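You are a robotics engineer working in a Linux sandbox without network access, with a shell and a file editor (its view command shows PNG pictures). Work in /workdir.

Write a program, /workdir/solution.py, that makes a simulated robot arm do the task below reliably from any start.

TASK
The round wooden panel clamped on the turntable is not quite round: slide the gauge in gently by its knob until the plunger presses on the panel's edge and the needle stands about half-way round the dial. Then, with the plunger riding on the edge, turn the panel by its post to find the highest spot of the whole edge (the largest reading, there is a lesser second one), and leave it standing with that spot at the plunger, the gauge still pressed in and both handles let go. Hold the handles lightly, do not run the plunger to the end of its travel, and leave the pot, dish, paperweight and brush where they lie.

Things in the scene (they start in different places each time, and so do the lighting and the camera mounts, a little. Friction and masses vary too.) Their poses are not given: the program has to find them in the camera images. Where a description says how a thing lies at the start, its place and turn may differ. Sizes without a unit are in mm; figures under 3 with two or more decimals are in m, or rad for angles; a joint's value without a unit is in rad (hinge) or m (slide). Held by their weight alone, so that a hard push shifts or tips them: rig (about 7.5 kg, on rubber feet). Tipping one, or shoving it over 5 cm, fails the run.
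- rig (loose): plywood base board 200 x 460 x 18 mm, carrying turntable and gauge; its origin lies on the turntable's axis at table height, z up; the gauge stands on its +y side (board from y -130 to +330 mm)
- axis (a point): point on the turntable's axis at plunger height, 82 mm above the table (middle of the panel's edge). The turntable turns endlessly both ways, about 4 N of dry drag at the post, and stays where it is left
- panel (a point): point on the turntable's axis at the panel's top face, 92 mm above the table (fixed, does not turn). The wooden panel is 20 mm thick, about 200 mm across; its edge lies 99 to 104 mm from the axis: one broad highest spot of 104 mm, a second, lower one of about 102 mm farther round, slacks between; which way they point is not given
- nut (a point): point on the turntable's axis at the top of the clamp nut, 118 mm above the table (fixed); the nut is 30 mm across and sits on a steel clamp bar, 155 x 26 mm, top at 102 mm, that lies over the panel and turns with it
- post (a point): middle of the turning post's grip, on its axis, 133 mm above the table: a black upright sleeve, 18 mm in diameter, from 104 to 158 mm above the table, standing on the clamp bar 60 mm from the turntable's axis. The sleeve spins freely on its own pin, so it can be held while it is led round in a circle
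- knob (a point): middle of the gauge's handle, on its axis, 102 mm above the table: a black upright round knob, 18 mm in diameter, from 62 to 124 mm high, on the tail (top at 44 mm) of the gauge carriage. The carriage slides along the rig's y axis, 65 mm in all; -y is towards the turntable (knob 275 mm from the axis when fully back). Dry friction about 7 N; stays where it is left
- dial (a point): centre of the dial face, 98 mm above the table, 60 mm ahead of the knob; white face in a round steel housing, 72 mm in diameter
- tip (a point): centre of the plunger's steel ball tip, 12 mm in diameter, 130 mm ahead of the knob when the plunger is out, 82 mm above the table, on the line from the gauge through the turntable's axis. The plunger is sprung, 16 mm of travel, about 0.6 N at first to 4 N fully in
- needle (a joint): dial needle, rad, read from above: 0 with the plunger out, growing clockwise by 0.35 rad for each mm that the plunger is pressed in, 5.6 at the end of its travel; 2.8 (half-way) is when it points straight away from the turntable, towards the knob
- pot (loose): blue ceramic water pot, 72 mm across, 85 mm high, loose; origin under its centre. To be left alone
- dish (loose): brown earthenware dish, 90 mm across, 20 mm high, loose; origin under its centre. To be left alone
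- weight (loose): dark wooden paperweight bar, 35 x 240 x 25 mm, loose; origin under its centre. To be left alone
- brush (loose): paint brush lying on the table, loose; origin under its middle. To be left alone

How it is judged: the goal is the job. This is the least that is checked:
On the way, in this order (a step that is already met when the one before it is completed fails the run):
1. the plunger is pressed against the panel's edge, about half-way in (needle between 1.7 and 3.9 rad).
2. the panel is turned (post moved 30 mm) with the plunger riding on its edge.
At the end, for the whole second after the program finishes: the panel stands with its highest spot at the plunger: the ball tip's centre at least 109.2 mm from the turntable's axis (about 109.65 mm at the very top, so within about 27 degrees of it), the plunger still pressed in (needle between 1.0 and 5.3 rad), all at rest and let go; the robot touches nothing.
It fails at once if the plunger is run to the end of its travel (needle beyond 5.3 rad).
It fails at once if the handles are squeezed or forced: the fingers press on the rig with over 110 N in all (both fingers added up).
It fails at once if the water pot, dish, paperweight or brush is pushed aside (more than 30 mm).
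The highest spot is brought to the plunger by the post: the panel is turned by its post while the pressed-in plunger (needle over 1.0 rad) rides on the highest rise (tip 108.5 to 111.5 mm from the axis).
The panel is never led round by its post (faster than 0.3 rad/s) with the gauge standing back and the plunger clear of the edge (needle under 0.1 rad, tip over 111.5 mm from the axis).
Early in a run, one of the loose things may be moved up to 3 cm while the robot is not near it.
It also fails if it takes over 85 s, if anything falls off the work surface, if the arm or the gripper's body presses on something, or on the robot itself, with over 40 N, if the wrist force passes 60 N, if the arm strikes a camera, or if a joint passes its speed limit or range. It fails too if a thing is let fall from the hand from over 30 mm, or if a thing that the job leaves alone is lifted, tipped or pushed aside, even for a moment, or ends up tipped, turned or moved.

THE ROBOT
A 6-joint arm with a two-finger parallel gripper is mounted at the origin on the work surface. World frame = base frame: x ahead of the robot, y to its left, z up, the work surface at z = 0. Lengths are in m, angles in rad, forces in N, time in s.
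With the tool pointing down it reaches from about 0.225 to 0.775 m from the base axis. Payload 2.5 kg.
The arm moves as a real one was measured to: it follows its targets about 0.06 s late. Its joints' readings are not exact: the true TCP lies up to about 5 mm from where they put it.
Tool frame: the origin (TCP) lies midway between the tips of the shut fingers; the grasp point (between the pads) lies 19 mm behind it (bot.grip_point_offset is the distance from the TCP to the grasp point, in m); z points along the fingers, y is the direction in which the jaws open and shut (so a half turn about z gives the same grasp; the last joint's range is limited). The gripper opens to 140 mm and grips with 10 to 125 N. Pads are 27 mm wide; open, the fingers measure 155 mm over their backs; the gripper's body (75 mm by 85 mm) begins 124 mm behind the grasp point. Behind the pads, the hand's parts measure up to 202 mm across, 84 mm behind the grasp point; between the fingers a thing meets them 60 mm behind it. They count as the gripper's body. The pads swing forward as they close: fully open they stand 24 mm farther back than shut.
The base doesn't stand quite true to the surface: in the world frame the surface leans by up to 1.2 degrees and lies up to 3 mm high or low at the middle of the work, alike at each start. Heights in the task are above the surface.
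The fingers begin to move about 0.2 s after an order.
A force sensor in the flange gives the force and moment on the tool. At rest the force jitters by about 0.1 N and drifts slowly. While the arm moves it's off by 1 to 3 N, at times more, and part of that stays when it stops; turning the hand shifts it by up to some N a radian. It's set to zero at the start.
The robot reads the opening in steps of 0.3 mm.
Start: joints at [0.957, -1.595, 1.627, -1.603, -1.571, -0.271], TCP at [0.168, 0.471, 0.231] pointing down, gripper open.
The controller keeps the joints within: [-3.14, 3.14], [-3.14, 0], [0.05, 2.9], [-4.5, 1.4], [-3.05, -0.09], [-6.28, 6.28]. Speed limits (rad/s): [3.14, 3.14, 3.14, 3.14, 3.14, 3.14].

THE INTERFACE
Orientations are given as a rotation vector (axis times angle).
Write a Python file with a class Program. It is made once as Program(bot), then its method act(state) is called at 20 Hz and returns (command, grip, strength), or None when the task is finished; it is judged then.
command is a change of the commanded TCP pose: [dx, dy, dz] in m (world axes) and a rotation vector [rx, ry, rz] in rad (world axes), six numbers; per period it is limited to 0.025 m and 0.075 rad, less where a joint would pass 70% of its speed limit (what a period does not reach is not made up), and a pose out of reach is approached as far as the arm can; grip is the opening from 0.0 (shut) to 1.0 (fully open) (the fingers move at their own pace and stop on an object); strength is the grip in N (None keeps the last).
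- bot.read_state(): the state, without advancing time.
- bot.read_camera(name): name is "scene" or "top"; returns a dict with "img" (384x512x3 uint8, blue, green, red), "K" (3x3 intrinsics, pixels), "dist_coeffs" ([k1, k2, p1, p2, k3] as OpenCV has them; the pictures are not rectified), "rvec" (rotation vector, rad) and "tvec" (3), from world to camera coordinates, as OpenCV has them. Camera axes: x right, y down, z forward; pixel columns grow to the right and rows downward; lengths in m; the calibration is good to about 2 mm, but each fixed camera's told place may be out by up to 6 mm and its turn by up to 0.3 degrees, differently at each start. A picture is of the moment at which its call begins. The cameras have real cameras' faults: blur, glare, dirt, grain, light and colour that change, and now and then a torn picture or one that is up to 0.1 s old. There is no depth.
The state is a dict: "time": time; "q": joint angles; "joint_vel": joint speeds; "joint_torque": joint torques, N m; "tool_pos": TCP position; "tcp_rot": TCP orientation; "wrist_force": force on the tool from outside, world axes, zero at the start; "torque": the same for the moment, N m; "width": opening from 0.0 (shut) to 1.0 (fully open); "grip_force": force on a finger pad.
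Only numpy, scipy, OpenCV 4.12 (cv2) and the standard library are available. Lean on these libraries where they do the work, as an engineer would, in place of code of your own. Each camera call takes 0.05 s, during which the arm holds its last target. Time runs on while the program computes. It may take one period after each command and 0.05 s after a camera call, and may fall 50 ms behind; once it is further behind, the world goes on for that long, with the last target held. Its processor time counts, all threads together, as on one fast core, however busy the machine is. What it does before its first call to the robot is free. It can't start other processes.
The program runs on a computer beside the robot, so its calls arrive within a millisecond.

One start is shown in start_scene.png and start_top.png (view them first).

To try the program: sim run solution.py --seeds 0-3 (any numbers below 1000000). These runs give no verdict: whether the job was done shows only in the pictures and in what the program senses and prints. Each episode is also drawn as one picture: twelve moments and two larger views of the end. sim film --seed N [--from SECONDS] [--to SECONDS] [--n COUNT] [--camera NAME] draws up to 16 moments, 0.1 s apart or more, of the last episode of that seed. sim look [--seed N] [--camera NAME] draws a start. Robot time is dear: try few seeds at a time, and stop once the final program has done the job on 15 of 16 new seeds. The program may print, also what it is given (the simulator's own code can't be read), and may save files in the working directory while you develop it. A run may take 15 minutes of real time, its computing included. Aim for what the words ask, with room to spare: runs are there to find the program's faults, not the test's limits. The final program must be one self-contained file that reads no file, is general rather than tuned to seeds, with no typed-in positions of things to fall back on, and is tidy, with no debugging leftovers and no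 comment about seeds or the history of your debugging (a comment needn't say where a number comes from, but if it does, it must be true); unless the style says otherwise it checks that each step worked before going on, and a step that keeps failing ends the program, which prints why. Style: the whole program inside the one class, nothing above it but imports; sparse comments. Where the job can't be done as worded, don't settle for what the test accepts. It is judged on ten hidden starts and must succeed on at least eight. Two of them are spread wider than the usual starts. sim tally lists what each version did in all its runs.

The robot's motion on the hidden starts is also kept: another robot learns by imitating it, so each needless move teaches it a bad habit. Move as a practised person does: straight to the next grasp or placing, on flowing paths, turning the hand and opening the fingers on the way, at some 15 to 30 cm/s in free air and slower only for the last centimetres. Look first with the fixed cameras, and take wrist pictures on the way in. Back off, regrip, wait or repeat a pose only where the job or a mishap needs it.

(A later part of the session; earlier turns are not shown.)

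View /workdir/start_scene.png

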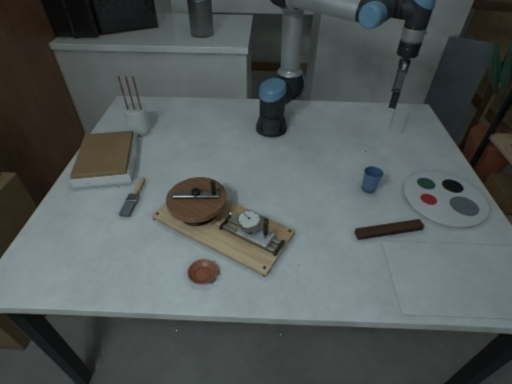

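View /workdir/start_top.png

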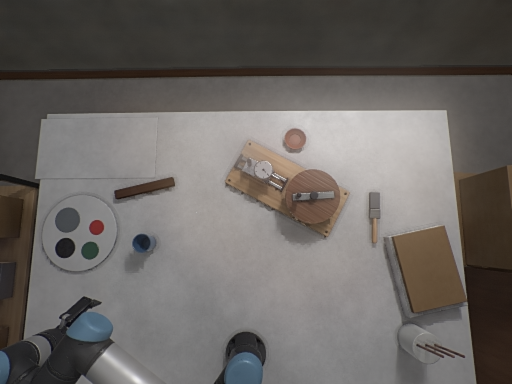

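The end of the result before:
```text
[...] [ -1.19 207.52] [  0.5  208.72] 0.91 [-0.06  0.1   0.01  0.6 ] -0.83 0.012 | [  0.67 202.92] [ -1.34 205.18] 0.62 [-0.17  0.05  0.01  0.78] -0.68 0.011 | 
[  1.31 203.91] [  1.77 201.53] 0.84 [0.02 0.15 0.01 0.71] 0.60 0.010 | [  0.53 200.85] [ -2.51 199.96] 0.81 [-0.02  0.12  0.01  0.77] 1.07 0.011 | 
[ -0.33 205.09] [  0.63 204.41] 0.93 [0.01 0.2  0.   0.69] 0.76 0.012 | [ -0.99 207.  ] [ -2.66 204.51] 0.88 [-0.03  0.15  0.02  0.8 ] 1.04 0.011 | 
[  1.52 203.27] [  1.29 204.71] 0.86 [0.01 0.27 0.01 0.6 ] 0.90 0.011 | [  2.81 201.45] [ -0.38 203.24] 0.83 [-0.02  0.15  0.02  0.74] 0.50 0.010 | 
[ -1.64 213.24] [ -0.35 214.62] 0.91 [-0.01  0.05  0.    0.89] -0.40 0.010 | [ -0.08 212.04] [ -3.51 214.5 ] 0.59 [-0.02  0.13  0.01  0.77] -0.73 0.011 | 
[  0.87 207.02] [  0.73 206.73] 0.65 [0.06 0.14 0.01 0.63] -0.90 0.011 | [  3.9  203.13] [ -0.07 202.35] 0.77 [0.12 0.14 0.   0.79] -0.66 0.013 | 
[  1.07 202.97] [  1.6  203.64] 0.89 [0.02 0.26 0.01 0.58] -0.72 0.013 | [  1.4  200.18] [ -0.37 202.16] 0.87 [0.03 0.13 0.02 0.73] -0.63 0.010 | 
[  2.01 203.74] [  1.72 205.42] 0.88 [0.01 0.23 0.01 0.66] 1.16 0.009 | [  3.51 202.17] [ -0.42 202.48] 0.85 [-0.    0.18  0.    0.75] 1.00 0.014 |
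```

```bash
cd /workdir; cat > solution.py <<'E'
import cv2
import numpy as np
from scipy.interpolate import BSpline
from scipy.optimize import least_squares, minimize
from scipy.spatial.transform import Rotation


class Program:
    """Slides the gauge in, reads the dial over one turn of the panel and stops on the highest spot."""

    class Failure(Exception):
        pass

    PERIOD = 0.05
    CAMERAS = ("scene", "top")
    UP = np.array([0.0, 0.0, 1.0])
    TRIES = 3

    STROKE = 0.140
    HANDLE = 0.018
    KNOB_OPENING = 0.056
    POST_OPENING = 0.050
    GRIP = 18.0
    LEAN = np.radians(20)

    POST_RADIUS = 0.060
    DIAL_HEIGHT = 0.098
    DIAL_TO_KNOB = 0.060
    DIAL_AT_HALF_WAY = 0.1695  # from the axis, for an edge of middling height
    HALF_WAY = 2.8
    NEEDLE_RATE = 350.0  # rad per m

    def __init__(self, bot):
        cv2.setNumThreads(1)
        self.bot = bot
        self.make_dial_patterns()
        self.state = bot.read_state()
        self.pos = np.array(self.state["tool_pos"])
        self.rot = Rotation.from_rotvec(self.state["tcp_rot"])
        self.opening = self.STROKE
        self.tare = np.zeros(3)
        self.hand_error = np.zeros(3)
        self.script = self.job()

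    def act(self, state):
        self.state = state
        try:
            return next(self.script, None)
        except self.Failure as why:
            print(f"Stopped: {why}")
            return None

    # ---- the job

    def job(self):
        yield from self.survey()
        try:
            yield from self.take_knob()
            yield from self.press_gauge()
            yield from self.let_go()
            yield from self.take_post()
            yield from self.turn_to_highest()
        except self.Failure:
            yield from self.withdraw()
            raise
        yield from self.withdraw()

    def take_knob(self):
        for _ in range(self.TRIES):
            # The hand leans away from the dial so that the cameras can see it.
            rot = self.hand_turn(self.LEAN)
            back = -rot.apply(self.UP)
            knob = self.axis + (self.dial_distance + self.DIAL_TO_KNOB + 0.003) * self.along
            goal = knob + 0.114 * self.UP - self.bot.grip_point_offset * back
            lead = 0.13 if np.linalg.norm(goal - self.pos) > 0.2 else 0.06
            path = [goal + lead * back, goal + 0.03 * back, goal]
            if (yield from self.travel(path, rot, self.KNOB_OPENING, self.rig_in_place)):
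                if (yield from self.grasp()):
                    self.hand_error = self.pos - goal
                    return
            yield from self.back_off(0.16)
            yield from self.survey()
        raise self.Failure("could not take hold of the knob")

    def press_gauge(self):
        start, seen_from = self.pos.copy(), self.state["tool_pos"].copy()
        hubs = dict(self.hubs)
        goal = self.dial_distance - self.DIAL_AT_HALF_WAY
        limit = goal + 0.012
        pushed = speed = 0.0
        aside = np.zeros(3)
        cameras = list(self.CAMERAS)
        for _ in range(100):
            moved = (seen_from - self.state["tool_pos"]) @ self.along
            name = cameras[0]
            reading = self.read_dial(self.bot.read_camera(name), hubs[name] - moved * self.along)
            if reading is None:
                cameras.reverse()
            else:
                hub, needle = reading
                self.hubs[name], hubs[name] = hub, hub + moved * self.along
                if abs(needle - self.HALF_WAY) < 0.15 and abs(speed) < 0.008:
                    self.hubs = {key: hub - moved * self.along for key, hub in hubs.items()}
                    self.dial_distance -= moved
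                    return
                if needle > 0.3 or goal - pushed < 0.002:
                    goal = min(moved + (self.HALF_WAY - needle) / self.NEEDLE_RATE, limit)
            force = self.force()
            if np.linalg.norm(force) > 30 or not self.holding():
                raise self.Failure("the gauge does not slide with the hand")
            speed = np.clip(3.0 * (goal - pushed), -0.01, min(0.045, abs(speed) + 0.02))
            pushed += speed * 2 * self.PERIOD
            aside += self.give(force, self.across) + self.give(force, self.UP)
            yield self.command(start - pushed * self.along + aside)
        raise self.Failure("the needle was not seen to reach half-way")

    def take_post(self):
        rot = self.hand_turn(0.0)
        for _ in range(self.TRIES):
            post = self.axis + self.POST_RADIUS * self.heading(self.post_angle) + self.hand_error
            goal = post + 0.124 * self.UP
            path = [np.append(self.pos[:2], 0.19), goal + 0.085 * self.UP, goal + 0.03 * self.UP, goal]
            if (yield from self.travel(path, rot, self.POST_OPENING)) and (yield from self.grasp()):
                return
            yield from self.back_off(0.19)
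            yield from self.survey()
        raise self.Failure("could not take hold of the post")

    def turn_to_highest(self):
        self.centre = self.pos - self.POST_RADIUS * self.heading(self.post_angle)
        self.turn_speed = 0.0
        self.readings = []
        for _ in range(self.TRIES):
            # The end of the turn is decided before braking, so the hand can run on to the spot.
            end = self.post_angle + 2 * np.pi
            while end - self.post_angle > 0.25:
                yield from self.crank(end + np.pi)
            peak = self.highest_spot()
            if peak is None:
                continue
            angle, top = peak
            goal = self.post_angle + self.wrap(angle - self.post_angle)
            while abs(goal - self.post_angle) > 0.01 or abs(self.turn_speed) > 0.2:
                yield from self.crank(goal)
            for _ in range(8):
                needle = yield from self.crank(goal)
                if needle is not None and abs(needle - top) < 0.12:
                    print(f"Highest spot at the plunger: needle {needle:.2f} rad, top of the turn {top:.2f} rad")
                    return
        raise self.Failure("the dial readings did not confirm a highest spot")

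    def crank(self, goal):
        """Reads the dial once and leads the post one step towards the goal angle."""
        name = self.CAMERAS[len(self.readings) % 2]
        reading = self.read_dial(self.bot.read_camera(name), self.hubs[name])
        needle = None if reading is None else reading[1]
        x, y, _ = self.state["tool_pos"] - self.centre
        self.readings.append((np.arctan2(y, x), np.nan if needle is None else needle))
        force = self.force()
        if np.linalg.norm(force) > 35 or not self.holding():
            raise self.Failure("the post does not follow the hand")
        if self.state["time"] > 75:
            raise self.Failure("out of time")
        self.centre += self.give(force, self.heading(self.post_angle)) + self.give(force, self.UP)
        dt, left = 2 * self.PERIOD, goal - self.post_angle
        wanted = np.sign(left) * min(1.4, np.sqrt(4.0 * abs(left)), 0.7 * abs(left) / dt)
        self.turn_speed += np.clip(wanted - self.turn_speed, -3.5 * dt, 3.5 * dt)
        self.post_angle += self.turn_speed * dt
        yield self.command(self.centre + self.POST_RADIUS * self.heading(self.post_angle))
        return needle

    def highest_spot(self):
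        """Post angle and needle value at the top of a smooth curve through the readings."""
        angles, needles = np.array(self.readings).T
        angles, needles = angles[np.isfinite(needles)], needles[np.isfinite(needles)]
        if len(angles) < 14 or np.diff(np.sort(angles), append=angles.min() + 2 * np.pi).max() > 0.9:
            return None

        def waves(a):
            phase = np.outer(a, np.arange(1, 5))
            return np.column_stack([np.ones(len(a)), np.cos(phase), np.sin(phase)])

        basis = waves(angles)
        fit = least_squares(lambda w: basis @ w - needles, np.linalg.lstsq(basis, needles, rcond=None)[0],
                            lambda w: basis.copy(), loss="soft_l1", f_scale=0.05, max_nfev=30)
        around = np.radians(np.arange(360))
        curve = waves(around) @ fit.x
        if not 1.2 < np.ptp(curve) < 2.4:
            return None
        return around[np.argmax(curve)], curve.max()

    # ---- the hand

    def command(self, pos, rot=None):
        rot = self.rot if rot is None else rot
        step, turn = pos - self.pos, (rot * self.rot.inv()).as_rotvec()
        step *= 0.024 / max(np.linalg.norm(step), 0.024)
        turn *= 0.07 / max(np.linalg.norm(turn), 0.07)
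        self.pos, self.rot = self.pos + step, Rotation.from_rotvec(turn) * self.rot
        return np.concatenate([step, turn]), self.opening / self.STROKE, self.GRIP

    def hand_turn(self, lean):
        """Fingers down with the jaws across the slide, leaning back from the turntable."""
        jaws = self.across * np.sign(self.across @ self.rot.apply([0, 1, 0]))
        fingers = -np.cos(lean) * self.UP - np.sin(lean) * self.along
        return Rotation.from_matrix(np.column_stack([np.cross(jaws, fingers), jaws, fingers]))

    def force(self):
        return self.state["wrist_force"] - self.tare

    def give(self, force, direction, slack=2.0):
        """A small step that yields to the force along one direction."""
        push = force @ direction
        return direction * np.clip(4e-5 * (push - np.clip(push, -slack, slack)), -0.001, 0.001)

    def holding(self):
        return abs(self.state["width"] * self.STROKE - self.HANDLE) < 0.005

    def travel(self, points, rot, opening, check=None):
        """One flowing move along a spline. False if it met something or the check on the way in failed."""
        points = np.vstack([self.pos, *points])
        knots = np.r_[0, 0, np.linspace(0, 1, len(points) - 1), 1, 1]
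        curve = BSpline(knots, points, 2)(np.linspace(0, 1, 200))
        arc = np.r_[0, np.cumsum(np.linalg.norm(np.diff(curve, axis=0), axis=1))]
        first, turn = self.rot, (rot * self.rot.inv()).as_rotvec()
        self.opening, self.tare = opening, self.state["wrist_force"]
        done, speed, end = 0.0, 0.0, arc[-1]
        while done < end:
            if check and arc[-1] - done < 0.085:
                end, check = end if check() else min(end, done + 0.02), None
            if np.linalg.norm(self.force()) > 20:
                return False
            speed = min(0.28, speed + 0.8 * self.PERIOD, np.sqrt(0.6 * (end - done)))
            done = min(done + speed * self.PERIOD, end)
            share = min(done / (0.85 * arc[-1]), 1.0)
            yield self.command(np.array([np.interp(done, arc, c) for c in curve.T]),
                               Rotation.from_rotvec(turn * share ** 2 * (3 - 2 * share)) * first)
        return end == arc[-1]

    def grasp(self):
        """Shuts the fingers, letting the hand centre itself on the handle."""
        self.opening = 0.0
        for _ in range(4):
            yield self.command(self.pos)
        self.tare = self.state["wrist_force"]
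        steady = 0
        for _ in range(50):
            force = self.force()
            settled = self.holding() and self.state["grip_force"] > 5 and abs(force @ self.across) < 3
            steady = steady + 1 if settled else 0
            if steady == 2:
                return True
            if self.state["width"] * self.STROKE < 0.010:
                break
            yield self.command(self.pos + self.give(force, self.across, 0.5))
        return False

    def let_go(self):
        self.opening = self.POST_OPENING
        for _ in range(30):
            if self.state["width"] * self.STROKE > self.HANDLE + 0.008:
                return
            yield self.command(self.pos)
        raise self.Failure("the fingers do not open")

    def back_off(self, height):
        yield from self.let_go()
        if height - self.pos[2] > 0.005:
            goal = np.append(self.pos[:2], height)
            yield from self.travel([(self.pos + goal) / 2, goal], self.rot, self.opening)

    def withdraw(self):
        yield from self.back_off(0.19)
        yield self.command(self.pos)

    # ---- finding the rig

    def survey(self):
        """Finds the turntable, the slide, the dial and the post in both cameras."""
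        for _ in range(2 * self.TRIES):
            views = {name: self.with_maps(self.bot.read_camera(name)) for name in self.CAMERAS}
            if self.locate(views):
                return
            yield self.command(self.pos)
        raise self.Failure("the rig was not found in the pictures")

    def locate(self, views):
        top = self.fit_rig(views["top"], self.search_rig(views["top"]))
        scene = self.fit_rig(views["scene"], top)
        apart = scene - top
        apart[3] = self.wrap(2 * apart[3]) / 2
        if np.any(np.abs(apart) > [0.035, 0.025, 0.08, 0.15]):
            return False
        # The slanting scene view mixes up distance and height, so it counts for little along x.
        x, y, yaw, bar = top + apart * [0.2, 0.5, 0.2, 0.3]
        self.axis = np.array([x, y, 0.0])
        self.across, self.along = self.heading(yaw), self.heading(yaw + np.pi / 2)
        self.yaw = yaw

        self.hubs, distances, darker = {}, {}, 0.0
        origins = {"top": np.append(top[:2], 0), "scene": np.append(scene[:2], 0)}
        for name, view in views.items():
            reading = self.read_dial(view, origins[name] + 0.186 * self.along, reach=38)
            if reading is not None:
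                self.hubs[name] = reading[0]
                distances[name] = (reading[0] - origins[name]) @ self.along
            ends = origins[name] + self.POST_RADIUS * self.heading(bar + np.array([0, np.pi]))
            sleeves = ends[:, None] + np.linspace(0.115, 0.155, 9)[:, None] * self.UP
            darker += np.diff(self.sample(view, view["light"], sleeves).mean(1))[0]
        if not distances or np.ptp(list(distances.values())) > 0.008 or abs(darker) < 0.2:
            return False
        self.dial_distance = np.mean(list(distances.values()))
        for name in views:
            self.hubs.setdefault(name, origins[name] + self.dial_distance * self.along)
        self.post_angle = bar if darker > 0 else bar + np.pi
        return True

    def rig_in_place(self):
        for name in self.CAMERAS:
            reading = self.read_dial(self.bot.read_camera(name), self.hubs[name])
            if reading is not None:
                return np.linalg.norm(reading[0] - self.hubs[name]) < 0.004
        return False

    def with_maps(self, view):
        img = cv2.GaussianBlur(view["img"].astype(np.float32), (0, 0), 0.7)
        log = np.log(img / np.median(img[130:300:4, 100:400:4], axis=(0, 1)) + 0.08)
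        blue, green, red = cv2.split(log)
        eye = -cv2.Rodrigues(view["rvec"])[0].T @ view["tvec"]
        return dict(view, wood=red - blue, red=red - green, light=(blue + green + red) / 3, eye=eye)

    def search_rig(self, view):
        """Rough x, y and yaw from the wood-coloured board with the grey slide on it."""
        step, half = 0.008, 34
        area = self.grid(np.arange(0.0, 1.1, step), np.arange(-0.75, 0.75, step))
        wood = np.clip(self.sample(view, cv2.blur(view["wood"], (3, 3)), area + 0.05 * self.UP), 0, 0.6)
        ticks = np.arange(-half, half + 1) * step
        local = self.grid(ticks, ticks)
        found = []
        for yaw in np.radians(np.arange(-180, 180, 5)):
            across, along = self.heading(yaw), self.heading(yaw + np.pi / 2)
            x, y = np.abs(local @ across), local @ along + 0.1
            board = (x < 0.1) & (y > -0.13) & (y < 0.33) & ~((x < 0.032) & (y > 0.115))
            match = cv2.matchTemplate(wood, board.astype(np.float32), cv2.TM_CCOEFF_NORMED)
            _, score, _, (j, i) = cv2.minMaxLoc(match)
            found.append((score, *(area[i + half, j + half] - 0.1 * along)[:2], yaw))
        return np.array(max(found)[1:])

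    def fit_rig(self, view, guess):
        """x, y, yaw and clamp bar angle that lay the outlines on the picture's colour edges."""
        angles = np.radians(np.arange(0, 180, 4))
        lines = self.heading(angles)[:, None] * np.linspace(-0.075, 0.075, 31)[:, None] + [*guess[:2], 0.102]
        pose = np.append(guess[:3], angles[np.argmin(self.sample(view, view["wood"], lines).mean(1))])
        ring = self.heading(np.linspace(0, 2 * np.pi, 48, endpoint=False))
        board, bar = self.rectangle(0.1, 0.23, 10, 24), self.rectangle(0.0775, 0.013, 20, 6)
        scale = np.array([1, 1, 5, 15])

        def cost(change, gap):
            x, y, yaw, bar_angle = pose + change * scale
            axis = np.array([x, y, 0])
            by_yaw, by_bar = (Rotation.from_rotvec(a * self.UP).as_matrix().T for a in (yaw, bar_angle))
            return (self.contrast(view, "wood", axis + bar[0] @ by_bar, bar[1] @ by_bar, 0.092, 0.102, gap)
                    - self.contrast(view, "red", axis + 0.1012 * ring, ring, 0.072, 0.092, gap)
                    - self.contrast(view, "wood", axis + (board[0] + [0, 0.1, 0]) @ by_yaw, board[1] @ by_yaw,
                                    0.003, 0.021, gap))

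        for gap in (0.009, 0.004):
            options = dict(initial_simplex=gap * np.eye(5, 4, -1), xatol=gap / 15, fatol=1, maxfev=150)
            pose = pose + scale * minimize(cost, np.zeros(4), (gap,), "Nelder-Mead", options=options).x
        return pose

    def contrast(self, view, colour, rim, normals, low, high, gap):
        """Inside less outside, along the silhouette of an upright prism."""
        facing = np.sum((view["eye"] - rim) * normals, axis=1) > 0
        rim = rim + np.where(facing, low, high)[:, None] * self.UP
        inner, outer = self.sample(view, view[colour], np.stack([rim - gap * normals, rim + gap * normals]))
        return np.mean(np.tanh((inner - outer) / 0.6))

    # ---- reading the dial

    def make_dial_patterns(self):
        """Hub and needle as seen through the cameras' blur, for every needle angle, at 1 mm a pixel."""
        ticks = np.arange(-24, 25)
        local = self.grid(ticks, ticks)
        radius = np.linalg.norm(local, axis=2)
        self.face = radius < 24
        self.needle_angles = np.radians(np.arange(0, 360, 3))
        pointing = self.heading(np.pi / 2 + self.HALF_WAY - self.needle_angles)
        out = pointing @ local[self.face].T
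        off = radius[self.face] ** 2 - np.maximum(out, 0) ** 2
        patterns = np.maximum(np.exp(-off / 12.0), 2.0 * np.exp(-radius[self.face] ** 2 / 24.0))
        self.patterns = self.standardise(patterns.astype(np.float32))

    def read_dial(self, view, guess, reach=6):
        """The hub's place and the needle's angle, or None. The hub is sought up to reach mm along the slide."""
        local = 0.001 * self.grid(np.arange(-38, 39), np.arange(-32 - reach, 33 + reach))
        area = guess + local @ np.array([self.across, self.along, self.UP])
        grey = self.sample(view, view["img"].astype(np.float32), area + self.DIAL_HEIGHT * self.UP).mean(2)
        grey = cv2.GaussianBlur(grey, (0, 0), 1.0)
        ground = cv2.morphologyEx(grey, cv2.MORPH_CLOSE, cv2.getStructuringElement(cv2.MORPH_ELLIPSE, (17, 17)))
        marks = (1 - (grey + 5) / (ground + 5))[8:-8, 8:-8]
        windows = np.lib.stride_tricks.sliding_window_view(marks, self.face.shape)[:, :, self.face]
        scores = self.standardise(windows) @ self.patterns.T
        i, j, k = np.unravel_index(np.argmax(scores), scores.shape)
        off = self.wrap(self.needle_angles - self.needle_angles[k])
        self.quality = scores[i, j, k], scores[i, j, k] - scores[i, j, np.abs(off) > 0.6].max()
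        if scores[i, j, k] < 0.65 or scores[i, j, k] - scores[i, j, np.abs(off) > 0.6].max() < 0.12:
            return None
        weights = np.maximum(scores - scores[i, j, k] + 0.03, 0) * (np.abs(off) < 0.6)
        weights /= weights.sum()
        hub = np.tensordot(weights.sum(2), area[32:-32, 32:-32], 2)
        needle = self.needle_angles[k] + weights.sum((0, 1)) @ off
        return hub, self.HALF_WAY + self.wrap(needle - self.HALF_WAY)

    # ---- geometry

    @staticmethod
    def sample(view, img, points):
        """Values of a picture at a two-dimensional array of world points."""
        pixels = cv2.projectPoints(points.reshape(-1, 3), view["rvec"], view["tvec"], view["K"],
                                   view["dist_coeffs"])[0]
        pixels = pixels.reshape(*points.shape[:2], 2).astype(np.float32)
        return cv2.remap(img, pixels, None, cv2.INTER_LINEAR, borderMode=cv2.BORDER_REPLICATE)

    @staticmethod
    def rectangle(half_x, half_y, count_x, count_y):
        """Points along a rectangle's sides and their outward normals."""
        xs, ys = half_x * np.linspace(-0.9, 0.9, count_x), half_y * np.linspace(-0.9, 0.9, count_y)
        sides = np.array([(x, s * half_y, 0, 0, s, 0) for s in (-1, 1) for x in xs]
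                         + [(s * half_x, y, 0, s, 0, 0) for s in (-1, 1) for y in ys])
        return sides[:, :3], sides[:, 3:]

    @staticmethod
    def standardise(rows):
        rows = rows - rows.mean(-1, keepdims=True)
        return rows / (np.linalg.norm(rows, axis=-1, keepdims=True) + 1e-6)

    @staticmethod
    def grid(xs, ys):
        return np.stack(np.meshgrid(xs, ys, [0.0], indexing="ij"), -1)[:, :, 0]

    @staticmethod
    def heading(angle):
        return np.stack([np.cos(angle), np.sin(angle), np.zeros_like(angle)], -1)

    @staticmethod
    def wrap(angle):
        return (angle + np.pi) % (2 * np.pi) - np.pi
E
cat > t3.py <<'E'
import pickle,glob,cv2,numpy as np,time
from solution import Program
np.set_printoptions(precision=2,suppress=True,linewidth=200)
D=[pickle.load(open(f,'rb')) for f in sorted(glob.glob('data/s*.pkl'))]
class B:
    def read_state(s): return D[0]['state']
s=Program(B())
for d in D:
  for k in range(3):
    t=time.process_time();v={n:s.with_maps(d[n][k]) for n in s.CAMERAS};ok=s.locate(v);t=time.process_time()-t
    print(ok,s.axis[:2]*1e3,np.degrees([s.yaw,s.post_angle]),'%.1f %.2fs'%(s.dial_distance*1e3,t),end=' ')
    for n in s.CAMERAS:
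        t=time.process_time();r=s.read_dial(v[n],s.hubs[n]);t=time.process_time()-t
        print(None if r is None else '%.2f'%r[1],np.array(s.quality),'%.3f'%t,end=' ')
    print()
E
OMP_NUM_THREADS=1 OPENBLAS_NUM_THREADS=1 python3 t3.py
```

```text
True [ 519.23 -119.31] [ -3.41 101.34] 201.3 0.31s -0.02 [0.96 0.25] 0.007 -0.01 [0.97 0.29] 0.007 
True [ 519.39 -119.51] [ -3.28 101.32] 201.5 0.22s -0.01 [0.96 0.26] 0.007 -0.01 [0.97 0.29] 0.006 
True [ 519.33 -119.56] [ -3.43 101.51] 201.6 0.22s -0.02 [0.96 0.26] 0.007 -0.02 [0.97 0.29] 0.007 
True [587.69 -42.93] [14.47 61.77] 205.8 0.21s -0.04 [0.98 0.35] 0.007 -0.04 [0.98 0.35] 0.007 
True [587.53 -43.16] [14.47 61.91] 206.0 0.22s -0.05 [0.98 0.35] 0.008 -0.05 [0.98 0.35] 0.007 
True [587.57 -43.21] [14.43 61.9 ] 206.1 0.21s -0.06 [0.98 0.35] 0.006 -0.04 [0.98 0.35] 0.006 
True [493.74 -99.17] [-11.02  43.66] 206.7 0.20s 0.02 [0.96 0.25] 0.006 -0.04 [0.96 0.25] 0.006 
True [493.96 -99.19] [-11.01  43.48] 206.6 0.20s 0.02 [0.96 0.22] 0.007 -0.04 [0.96 0.26] 0.006 
True [493.76 -99.15] [-11.01  43.55] 206.7 0.20s 0.02 [0.96 0.25] 0.006 -0.04 [0.96 0.26] 0.006 
True [511.86 -99.44] [-29.57 257.29] 212.8 0.20s 0.01 [0.97 0.3 ] 0.006 -0.01 [0.93 0.23] 0.006 
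True [511.6  -99.62] [-29.64 257.83] 213.0 0.20s 0.01 [0.97 0.3 ] 0.007 -0.01 [0.92 0.23] 0.006 
True [511.85 -99.5 ] [-29.6 257.8] 212.6 0.20s 0.01 [0.98 0.26] 0.007 -0.01 [0.92 0.23] 0.006 
True [544.43  17.09] [19.04 45.45] 207.7 0.20s -0.07 [0.98 0.3 ] 0.006 -0.06 [0.97 0.29] 0.006 
True [544.75  17.46] [19.2  45.58] 207.3 0.19s -0.07 [0.98 0.28] 0.008 -0.06 [0.97 0.29] 0.007 
True [544.46  17.27] [19.   45.37] 207.5 0.21s -0.07 [0.98 0.28] 0.007 -0.07 [0.97 0.29] 0.007 
True [574.33 -20.11] [-13.26 148.95] 203.4 0.24s 0.00 [0.97 0.3 ] 0.008 0.00 [0.98 0.27] 0.007 
True [574.5  -20.37] [-13.18 148.95] 203.7 0.24s 0.00 [0.97 0.3 ] 0.009 0.00 [0.98 0.29] 0.008 
True [574.47 -20.25] [-13.25 148.94] 203.5 0.22s 0.00 [0.97 0.31] 0.008 0.00 [0.98 0.28] 0.006 
True [ 573.24 -246.63] [  2.94 352.97] 204.6 0.22s -0.01 [0.97 0.29] 0.007 0.02 [0.97 0.25] 0.007 
True [ 573.07 -246.59] [  2.91 353.02] 204.5 0.23s -0.01 [0.97 0.3 ] 0.009 0.03 [0.96 0.26] 0.007 
True [ 573.05 -246.57] [  2.97 352.94] 204.5 0.23s -0.01 [0.97 0.31] 0.007 0.03 [0.97 0.26] 0.006 
True [572.29  27.11] [  5.32 269.21] 215.3 0.19s -0.00 [0.97 0.31] 0.007 -0.01 [0.98 0.33] 0.007 
True [572.26  27.  ] [  5.27 269.15] 215.4 0.19s -0.00 [0.97 0.3 ] 0.007 -0.01 [0.98 0.33] 0.007 
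True [572.3   27.17] [  5.25 269.32] 215.2 0.19s -0.01 [0.97 0.31] 0.006 -0.01 [0.98 0.33] 0.006 
True [520.02 -86.66] [ 13.95 247.43] 208.7 0.24s -0.15 [0.88 0.13] 0.007 -0.03 [0.89 0.12] 0.009 
True [520.04 -86.94] [ 13.91 247.39] 207.2 0.28s None [0.88 0.12] 0.009 None [0.88 0.12] 0.008 
True [520.1  -86.76] [ 13.99 247.35] 207.1 0.25s None [0.88 0.12] 0.009 -0.02 [0.89 0.13] 0.009 
True [ 658.03 -130.98] [32.44 55.36] 200.8 0.26s -0.05 [0.96 0.24] 0.009 0.01 [0.94 0.23] 0.009 
True [ 657.96 -130.73] [32.48 55.61] 200.7 0.26s -0.04 [0.96 0.24] 0.007 0.01 [0.94 0.22] 0.007 
True [ 657.82 -130.98] [32.44 55.59] 200.8 0.22s -0.04 [0.96 0.24] 0.007 -0.00 [0.94 0.23] 0.006 
True [ 528.85 -219.64] [-15.26  37.17] 204.5 0.22s -0.01 [0.98 0.27] 0.007 0.00 [0.96 0.24] 0.006 
True [ 528.59 -220.41] [-15.4   37.11] 205.3 0.21s -0.01 [0.98 0.28] 0.007 -0.00 [0.96 0.24] 0.006 
True [ 528.83 -219.94] [-15.2   37.47] 204.7 0.20s -0.01 [0.97 0.27] 0.007 0.01 [0.96 0.24] 0.006 
True [579.26  23.22] [-8.77 36.82] 203.8 0.20s -0.01 [0.97 0.3 ] 0.007 -0.00 [0.98 0.3 ] 0.007 
True [579.23  23.12] [-8.79 36.65] 203.9 0.19s -0.02 [0.97 0.28] 0.007 -0.00 [0.98 0.29] 0.006 
True [579.16  23.24] [-8.8  36.54] 203.8 0.20s -0.01 [0.97 0.29] 0.007 -0.00 [0.98 0.29] 0.007 
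True [500.66 -64.59] [  5.63 251.89] 214.4 0.19s -0.00 [0.96 0.29] 0.007 0.00 [0.88 0.13] 0.006 
True [500.62 -64.79] [  5.56 251.93] 214.4 0.20s -0.00 [0.96 0.29] 0.007 0.00 [0.94 0.22] 0.007 
True [500.77 -64.76] [  5.63 251.78] 214.7 0.23s -0.00 [0.96 0.28] 0.007 None [0.86 0.11] 0.007 
True [500.05 -47.84] [ 15.05 249.79] 204.4 0.25s 0.06 [0.96 0.3 ] 0.008 0.05 [0.89 0.17] 0.007 
True [500.25 -47.77] [ 15.18 249.77] 204.5 0.24s 0.06 [0.96 0.3 ] 0.006 0.05 [0.9  0.17] 0.006 
True [500.   -47.65] [ 15.   249.72] 204.3 0.22s 0.05 [0.96 0.3 ] 0.006 0.04 [0.91 0.2 ] 0.006 
True [661.74 -14.35] [ 38.16 270.41] 202.9 0.21s -0.00 [0.95 0.23] 0.007 0.01 [0.98 0.31] 0.007 
True [661.65 -14.2 ] [ 38.18 270.39] 202.6 0.21s -0.03 [0.95 0.23] 0.007 0.01 [0.98 0.31] 0.007 
True [661.86 -14.2 ] [ 38.22 270.9 ] 202.7 0.20s -0.01 [0.96 0.26] 0.007 0.01 [0.98 0.31] 0.006 
True [ 628.22 -116.2 ] [-16.94  53.39] 203.7 0.21s 0.01 [0.98 0.31] 0.008 0.01 [0.98 0.3 ] 0.008 
True [ 628.03 -116.22] [-17.05  53.46] 203.7 0.23s 0.01 [0.99 0.31] 0.008 0.01 [0.98 0.3 ] 0.007 
True [ 628.14 -116.33] [-16.97  53.46] 203.8 0.21s 0.01 [0.98 0.31] 0.007 0.01 [0.98 0.3 ] 0.006
```

```bash
cd /workdir; cat > t4.py <<'E'
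import pickle,glob,cv2,numpy as np,time
from solution import Program
D=[pickle.load(open(f,'rb')) for f in sorted(glob.glob('data/s*.pkl'))]
class B:
    def read_state(s): return D[0]['state']
s=Program(B());o=[]
for d in D:
    v={n:s.with_maps(d[n][0]) for n in s.CAMERAS};ok=s.locate(v)
    for n in s.CAMERAS:
        g=s.grid(np.arange(-.045,.045,.0005),np.arange(-.045,.045,.0005))@np.array([s.across,s.along,s.UP])+s.hubs[n]+.098*s.UP
        o.append(s.sample(v[n],v[n]['img'],g))
cv2.imwrite('o.png',np.vstack([np.hstack(o[i*8:i*8+8]) for i in range(4)]))
E
python3 t4.py
cat > tail.txt <<'E'


import pickle, time
_P = Program
class Program(_P):
    def __init__(s, bot):
        s.log, s.pics, s.ev = [], [], []
        s.name = f"logs/r{time.time_ns()}.pkl"
        super().__init__(bot)
    def read_dial(s, view, guess, reach=6):
        r = super().read_dial(view, guess, reach)
        s.pics.append(dict(t=s.state["time"], view={k: view[k] for k in ("img","K","rvec","tvec","dist_coeffs")}, guess=guess.copy(), r=r, q=getattr(s,"quality",None), ph=s.phase(), across=s.across, along=s.along))
        return r
    def phase(s):
        g, n = s.script, []
        while g is not None and hasattr(g, "gi_code"):
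            n.append(g.gi_code.co_name); g = g.gi_yieldfrom
        return "/".join(n[1:])
    def act(s, st):
        r = super().act(st)
        s.log.append(dict(st, cmd=s.pos.copy(), ph=s.phase(), tare=s.tare, centre=np.copy(getattr(s,"centre",np.zeros(3))), ang=getattr(s,"post_angle",0)))
        if r is None:
            print(s.name, "hand_error", (s.hand_error*1e3).round(1), "dial", round(s.dial_distance*1e3,1))
            pickle.dump(dict(log=s.log, pics=s.pics, readings=getattr(s,"readings",None), across=s.across, along=s.along), open(s.name, "wb"))
        return r
E
mkdir -p logs; cat solution.py tail.txt > dev.py; sim run dev.py --seeds 2-3; ls pics
```

View /workdir/o.png

```text
seed 2: ran (17.22 s, 0.17 s of it while the program computed)
  peaks (forces smoothed over 0.04 s; joint_speed as a share of its limit): {'wrist_N': 9.35, 'joint_speed': 0.2}
  printed:
    Stopped: the needle was not seen to reach half-way
    logs/r1799220453915316393.pkl hand_error [ 0.7 -0.4  0. ] dial 212.3
seed 3: ran (16.83 s, 0.23 s of it while the program computed)
  peaks (forces smoothed over 0.04 s; joint_speed as a share of its limit): {'wrist_N': 9.2, 'joint_speed': 0.19}
  printed:
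    Stopped: the needle was not seen to reach half-way
    logs/r1799220453953475895.pkl hand_error [ 0.9 -0.2  0. ] dial 206.1
seed 2 drawn, picture: /workdir/pics/film_18_2.png
seed 3 drawn, picture: /workdir/pics/film_18_3.png
2 run
film_18_2.png
film_18_3.png
```

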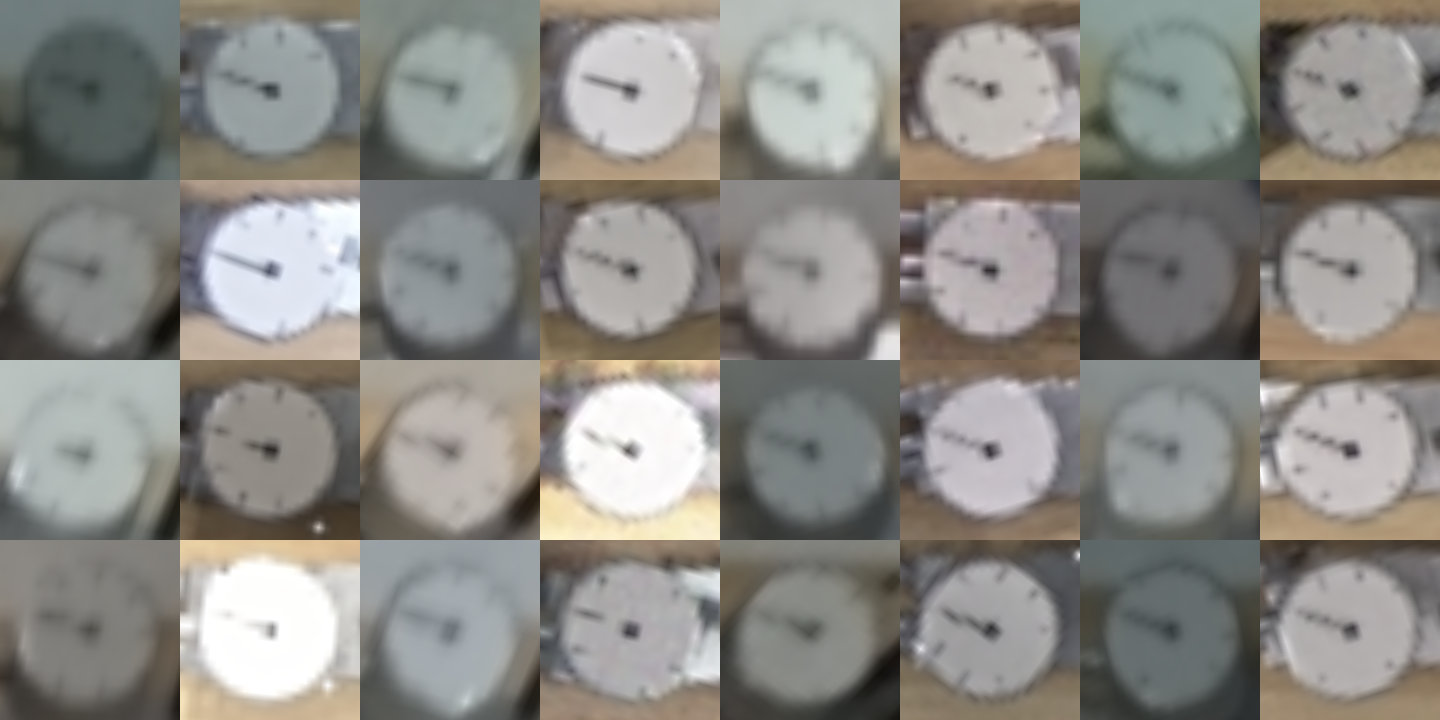

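```bash
cd /workdir; cat > show.py <<'E'
import pickle,sys,glob,cv2,numpy as np
from solution import Program as S
np.set_printoptions(precision=1,suppress=True,linewidth=200)
f=sorted(glob.glob('logs/*.pkl'))[int(sys.argv[1])];d=pickle.load(open(f,'rb'))
a,b=float(sys.argv[2]),float(sys.argv[3])
R=np.array([d['across'],d['along'],[0,0,1]])
pc={}
for p in d['pics']: pc[round(p['t'],3)]=p
for l in d['log']:
  if a<=l['time']<=b:
    p=pc.get(round(l['time'],3))
    print('%.2f'%l['time'],l['ph'][-18:],R@l['tool_pos']*1e3,R@(l['cmd']-l['tool_pos'])*1e3,R@(l['wrist_force']-l['tare']),'w%.1f g%.0f'%(l['width']*140,l['grip_force']),'' if p is None else ('S' if p['view']['K'][0,0]>330 else 'T',p['r'] and round(float(p['r'][1]),2),'%.2f %.2f'%p['q']))
o=[]
for p in d['pics']:
  if a<=p['t']<=b:
    g=S.grid(np.arange(-.06,.06,.001),np.arange(-.06,.06,.001))@np.array([p['across'],p['along'],S.UP])+p['guess']+.098*S.UP
    im=S.sample(p['view'],p['view']['img'],g);cv2.putText(im,'%.1f %s'%(p['t'],p['r'] and '%.2f'%p['r'][1]),(2,12),0,.4,(0,0,255));o.append(im)
o+=[o[0]*0]*(-len(o)%12)
cv2.imwrite('o.png',np.vstack([np.hstack(o[i:i+12]) for i in range(0,len(o),12)]))
E
python3 show.py -1 2.5 8.5
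```

View /workdir/o.png

View /workdir/pics/film_18_3.png

```text
2.53 ob/back_off/travel [502.5 283.4 154.4] [0.2 0.  4.1] [-0.3  0.8  0.4] w55.9 g0 
2.58 ob/back_off/travel [502.4 283.3 155.6] [0.2 0.1 4.4] [ 0.   1.2 -0.2] w55.9 g0 
2.63 ob/back_off/travel [502.6 283.4 157.9] [0.1 0.1 2.1] [0.2 1.3 1.2] w55.9 g0 
2.68 take_knob/travel [502.7 283.5 159.6] [ 1.8 -0.4 -0.2] [0. 0. 0.] w55.9 g0 ('S', -0.0, '0.97 0.27')
2.96 take_knob/travel [502.9 283.4 159.9] [ 5.3 -1.2 -1.9] [0.2 0.1 0.2] w49.9 g0 
3.01 take_knob/travel [504.6 283.2 159.5] [ 8.9 -2.3 -3.9] [-0.6 -0.   0.3] w49.9 g0 
3.06 take_knob/travel [508.  282.4 158.2] [11.8 -3.7 -7. ] [-1.1  0.3  0.7] w49.9 g0 
3.11 take_knob/travel [513.  281.2 155.8] [ 11.8  -5.6 -12. ] [-1.3  1.4  0.5] w49.9 g0 
3.16 take_knob/travel [519.  279.1 151.7] [  6.7  -6.5 -15.9] [-0.1  1.1  1.3] w55.6 g0 
3.21 take_knob/travel [523.9 276.1 145. ] [  1.8  -6.3 -16.7] [ 2.7 -0.6  1.8] w55.9 g0 
3.26 take_knob/travel [525.6 273.  136.9] [  0.   -5.6 -15.4] [2.5 0.2 0.1] w55.9 g0 
3.31 take_knob/travel [525.8 270.1 129.2] [ -0.1  -4.9 -13.6] [ 1.  -0.8  0.6] w55.9 g0 
3.36 take_knob/travel [525.7 267.6 122.3] [ -0.   -4.3 -11.9] [ 1.2 -1.1 -0.5] w55.9 g0 
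3.41 take_knob/travel [525.6 265.4 116.3] [  0.   -3.7 -10.3] [ 0.5 -0.1  0.3] w55.9 g0 
3.46 take_knob/travel [525.6 263.5 111. ] [ 0.1 -3.2 -8.7] [0.1 0.4 0. ] w55.9 g0 
3.51 take_knob/travel [525.6 261.9 106.5] [ 0.1 -2.6 -7.1] [0.6 0.4 0.7] w55.9 g0 
3.56 take_knob/travel [525.6 260.5 102.7] [ 0.1 -1.9 -5.4] [-0.3  1.   0.4] w55.9 g0 
3.61 take_knob/travel [525.6 259.4  99.7] [ 0.1 -1.2 -3.4] [ 0.1  0.6 -0.2] w55.9 g0 
3.66 take_knob/grasp [525.6 258.6  97.6] [ 0.1 -0.4 -1.2] [ 0.2 -0.3 -0.1] w55.9 g0 
3.71 take_knob/grasp [525.6 258.2  96.5] [ 0.1 -0.  -0.1] [-0.1  0.1 -0.4] w55.9 g0 
3.76 take_knob/grasp [525.6 258.1  96.2] [0.1 0.1 0.1] [0.  0.6 0.3] w55.9 g0 
3.81 take_knob/grasp [525.6 258.2  96.2] [0.  0.  0.1] [0.3 0.9 0.4] w55.9 g0 
3.86 take_knob/grasp [525.7 258.2  96.3] [-0.  0.  0.] [0. 0. 0.] w55.9 g0 
3.91 take_knob/grasp [525.7 258.2  96.3] [0. 0. 0.] [ 0.3 -0.  -0.3] w46.0 g0 
3.96 take_knob/grasp [525.7 258.2  96.3] [ 0. -0. -0.] [ 0.7 -0.1 -0.1] w33.7 g0 
4.01 take_knob/grasp [525.7 258.2  96.3] [0. 0. 0.] [ 0.6 -0.2  0.2] w21.1 g0 
4.06 take_knob/grasp [526.6 258.3  96.6] [-0.6 -0.1 -0.2] [ 7.9  0.4 -1.6] w16.7 g22 
4.11 take_knob/grasp [526.6 258.3  96.6] [-0.3 -0.1 -0.2] [ 7.4  0.5 -1.4] w16.7 g22 
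4.16 take_knob/grasp [526.7 258.3  96.5] [-0.2 -0.1 -0.2] [ 5.5  0.4 -0.2] w16.7 g22 
4.21 take_knob/grasp [526.8 258.3  96.5] [-0.2 -0.1 -0.2] [3.5 0.6 1. ] w16.7 g22 
4.26 take_knob/grasp [526.8 258.3  96.5] [-0.2 -0.1 -0.2] [2.3 0.6 1.7] w16.7 g22 
4.31 press_gauge [526.8 258.3  96.5] [-0.2 -2.1 -0.2] [1.6 0.2 2.1] w16.7 g22 ('S', 0.0, '0.97 0.28')
4.41 press_gauge [526.9 258.1  96.5] [-0.2 -5.9 -0.1] [0.9 5.5 3.3] w16.7 g23 ('S', 0.01, '0.97 0.27')
4.51 press_gauge [526.8 256.6  96.5] [-0.2 -8.9 -0.1] [1.4 9.4 2.7] w16.7 g23 ('S', 0.02, '0.96 0.25')
4.61 press_gauge [526.8 252.6  96.5] [-0.1 -9.4 -0.1] [2.4 9.8 2.3] w16.7 g23 ('S', -0.06, '0.91 0.18')
4.71 press_gauge [526.8 248.1  96.6] [-0.1 -9.4 -0.1] [ 1.9 10.   1.8] w16.7 g23 ('S', -0.04, '0.89 0.24')
4.81 press_gauge [526.8 243.6  96.6] [-0.1 -9.3 -0.1] [ 1.4 10.3  2.4] w16.7 g23 ('S', -0.01, '0.92 0.28')
4.91 press_gauge [526.8 239.1  96.6] [-0.1 -8.6 -0.2] [ 0.7 10.1  2.1] w16.7 g23 ('S', -0.03, '0.96 0.27')
5.01 press_gauge [526.8 234.6  96.7] [-0.1 -6.9 -0.2] [1.5 8.7 2.7] w16.7 g23 ('S', -0.07, '0.96 0.29')
5.11 press_gauge [526.8 231.   96.7] [-0.1 -5.1 -0.2] [2.2 7.5 3.7] w16.7 g23 ('S', -0.01, '0.94 0.25')
5.21 press_gauge [526.8 228.4  96.8] [-0.1 -3.8 -0.2] [1.1 7.9 2.3] w16.7 g23 ('S', -0.04, '0.91 0.23')
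5.31 press_gauge [526.8 226.7  96.8] [-0.1 -2.9 -0.2] [1.7 8.6 2.6] w16.7 g23 ('S', 0.0, '0.92 0.19')
5.41 press_gauge [526.8 225.5  96.8] [-0.1 -3.2 -0.2] [1.7 8.1 2.6] w16.7 g23 ('S', 0.58, '0.90 0.17')
5.51 press_gauge [526.8 224.6  96.8] [-0.1 -3.3 -0.2] [1.9 8.6 2.3] w16.7 g23 ('S', 0.77, '0.94 0.27')
5.61 press_gauge [526.8 223.3  96.8] [-0.1 -2.8 -0.2] [2.3 9.  2.8] w16.7 g23 ('S', None, '0.82 0.10')
5.71 press_gauge [526.8 222.2  96.8] [-0.1 -2.3 -0.1] [2.1 9.4 3.3] w16.7 g23 ('T', None, '0.76 0.10')
5.81 press_gauge [526.8 221.5  96.8] [-0.1 -2.  -0.1] [2.5 8.8 2.9] w16.7 g23 ('S', 1.81, '0.96 0.28')
5.91 press_gauge [526.8 221.   96.9] [-0.1 -1.8 -0.1] [1.9 8.9 1.6] w16.7 g23 ('S', 1.97, '0.87 0.43')
6.01 press_gauge [526.8 220.6  96.9] [-0.1 -1.6 -0.1] [2.  9.1 1.6] w16.7 g23 ('S', 2.08, '0.94 0.35')
6.11 press_gauge [526.8 220.4  96.9] [-0.1 -1.5 -0.1] [2.  9.4 2.2] w16.7 g23 ('S', 2.11, '0.94 0.30')
6.21 press_gauge [526.8 220.2  96.9] [-0.1 -1.5 -0.1] [2.1 9.  2.3] w16.7 g23 ('S', 2.2, '0.94 0.20')
6.31 press_gauge [526.8 220.   96.9] [-0.1 -1.3 -0.1] [2.1 9.4 2.5] w16.7 g23 ('S', 2.29, '0.92 0.36')
6.41 press_gauge [526.8 219.8  96.9] [-0.1 -1.3 -0.1] [2.4 9.8 2. ] w16.7 g23 ('S', 2.29, '0.90 0.29')
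6.51 press_gauge [526.8 219.8  96.9] [-0.  -1.3 -0.1] [2.2 9.5 2.5] w16.7 g23 ('S', 2.3, '0.91 0.32')
6.61 press_gauge [526.8 219.7  96.9] [-0.  -1.3 -0.1] [1.9 9.7 2.2] w16.7 g23 ('S', 2.32, '0.84 0.30')
6.71 press_gauge [526.8 219.6  96.9] [-0.  -1.3 -0.1] [2.  9.6 2.1] w16.7 g23 ('S', 2.31, '0.91 0.32')
6.81 press_gauge [526.8 219.6  96.9] [-0.1 -1.3 -0. ] [ 1.8 10.   2.6] w16.7 g23 ('S', 2.33, '0.88 0.25')
6.91 press_gauge [526.8 219.5  96.9] [-0.  -1.3 -0. ] [1.8 9.4 2.3] w16.7 g23 ('S', 2.34, '0.87 0.15')
7.01 press_gauge [526.8 219.4  96.9] [-0.  -1.3 -0. ] [1.8 9.4 1.7] w16.7 g23 ('S', 2.28, '0.90 0.14')
7.11 press_gauge [526.8 219.4  96.9] [-0.  -1.3 -0. ] [1.8 9.4 1.9] w16.7 g23 ('S', 2.3, '0.89 0.16')
7.21 press_gauge [526.8 219.3  96.9] [-0.  -1.2 -0. ] [1.9 9.7 1.9] w16.7 g23 ('S', 2.38, '0.91 0.18')
7.31 press_gauge [526.8 219.2  96.9] [-0.  -1.2 -0. ] [1.9 9.  1.5] w16.7 g23 ('S', 2.36, '0.91 0.17')
7.41 press_gauge [526.8 219.2  96.9] [-0.  -1.2 -0. ] [1.9 9.5 1.5] w16.7 g23 ('S', 2.38, '0.90 0.14')
7.51 press_gauge [526.8 219.2  96.9] [-0.  -1.2 -0. ] [1.7 9.1 1.3] w16.7 g23 ('S', 2.37, '0.90 0.14')
7.61 press_gauge [526.8 219.2  96.9] [-0.  -1.3 -0. ] [2.  9.3 1.6] w16.7 g23 ('S', 2.33, '0.92 0.16')
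7.71 press_gauge [526.8 219.1  96.9] [-0.  -1.2 -0. ] [1.8 9.4 2. ] w16.7 g23 ('S', 2.45, '0.93 0.24')
7.81 press_gauge [526.8 219.1  96.9] [-0.  -1.1 -0. ] [1.6 9.1 1.7] w16.7 g23 ('S', 2.5, '0.93 0.24')
7.91 press_gauge [526.8 219.1  96.9] [-0.  -1.1 -0. ] [1.9 9.  1.7] w16.7 g22 ('S', 2.51, '0.92 0.25')
8.01 press_gauge [526.8 219.2  96.9] [-0. -1. -0.] [1.7 8.7 1.6] w16.7 g23 ('S', 2.52, '0.92 0.21')
8.11 press_gauge [526.7 219.2  96.9] [-0. -1. -0.] [1.9 8.4 1.9] w16.7 g22 ('S', 2.49, '0.93 0.24')
8.21 press_gauge [526.8 219.2  96.9] [-0.  -1.  -0.1] [1.5 7.8 1.4] w16.7 g22 ('S', 2.49, '0.93 0.22')
8.31 press_gauge [526.8 219.2  96.9] [-0. -1. -0.] [1.4 7.9 1.6] w16.7 g22 ('S', 2.49, '0.91 0.19')
8.41 press_gauge [526.8 219.2  96.9] [-0.  -0.9 -0. ] [1.9 7.6 1.6] w16.7 g22 ('S', 2.54, '0.94 0.29')
```

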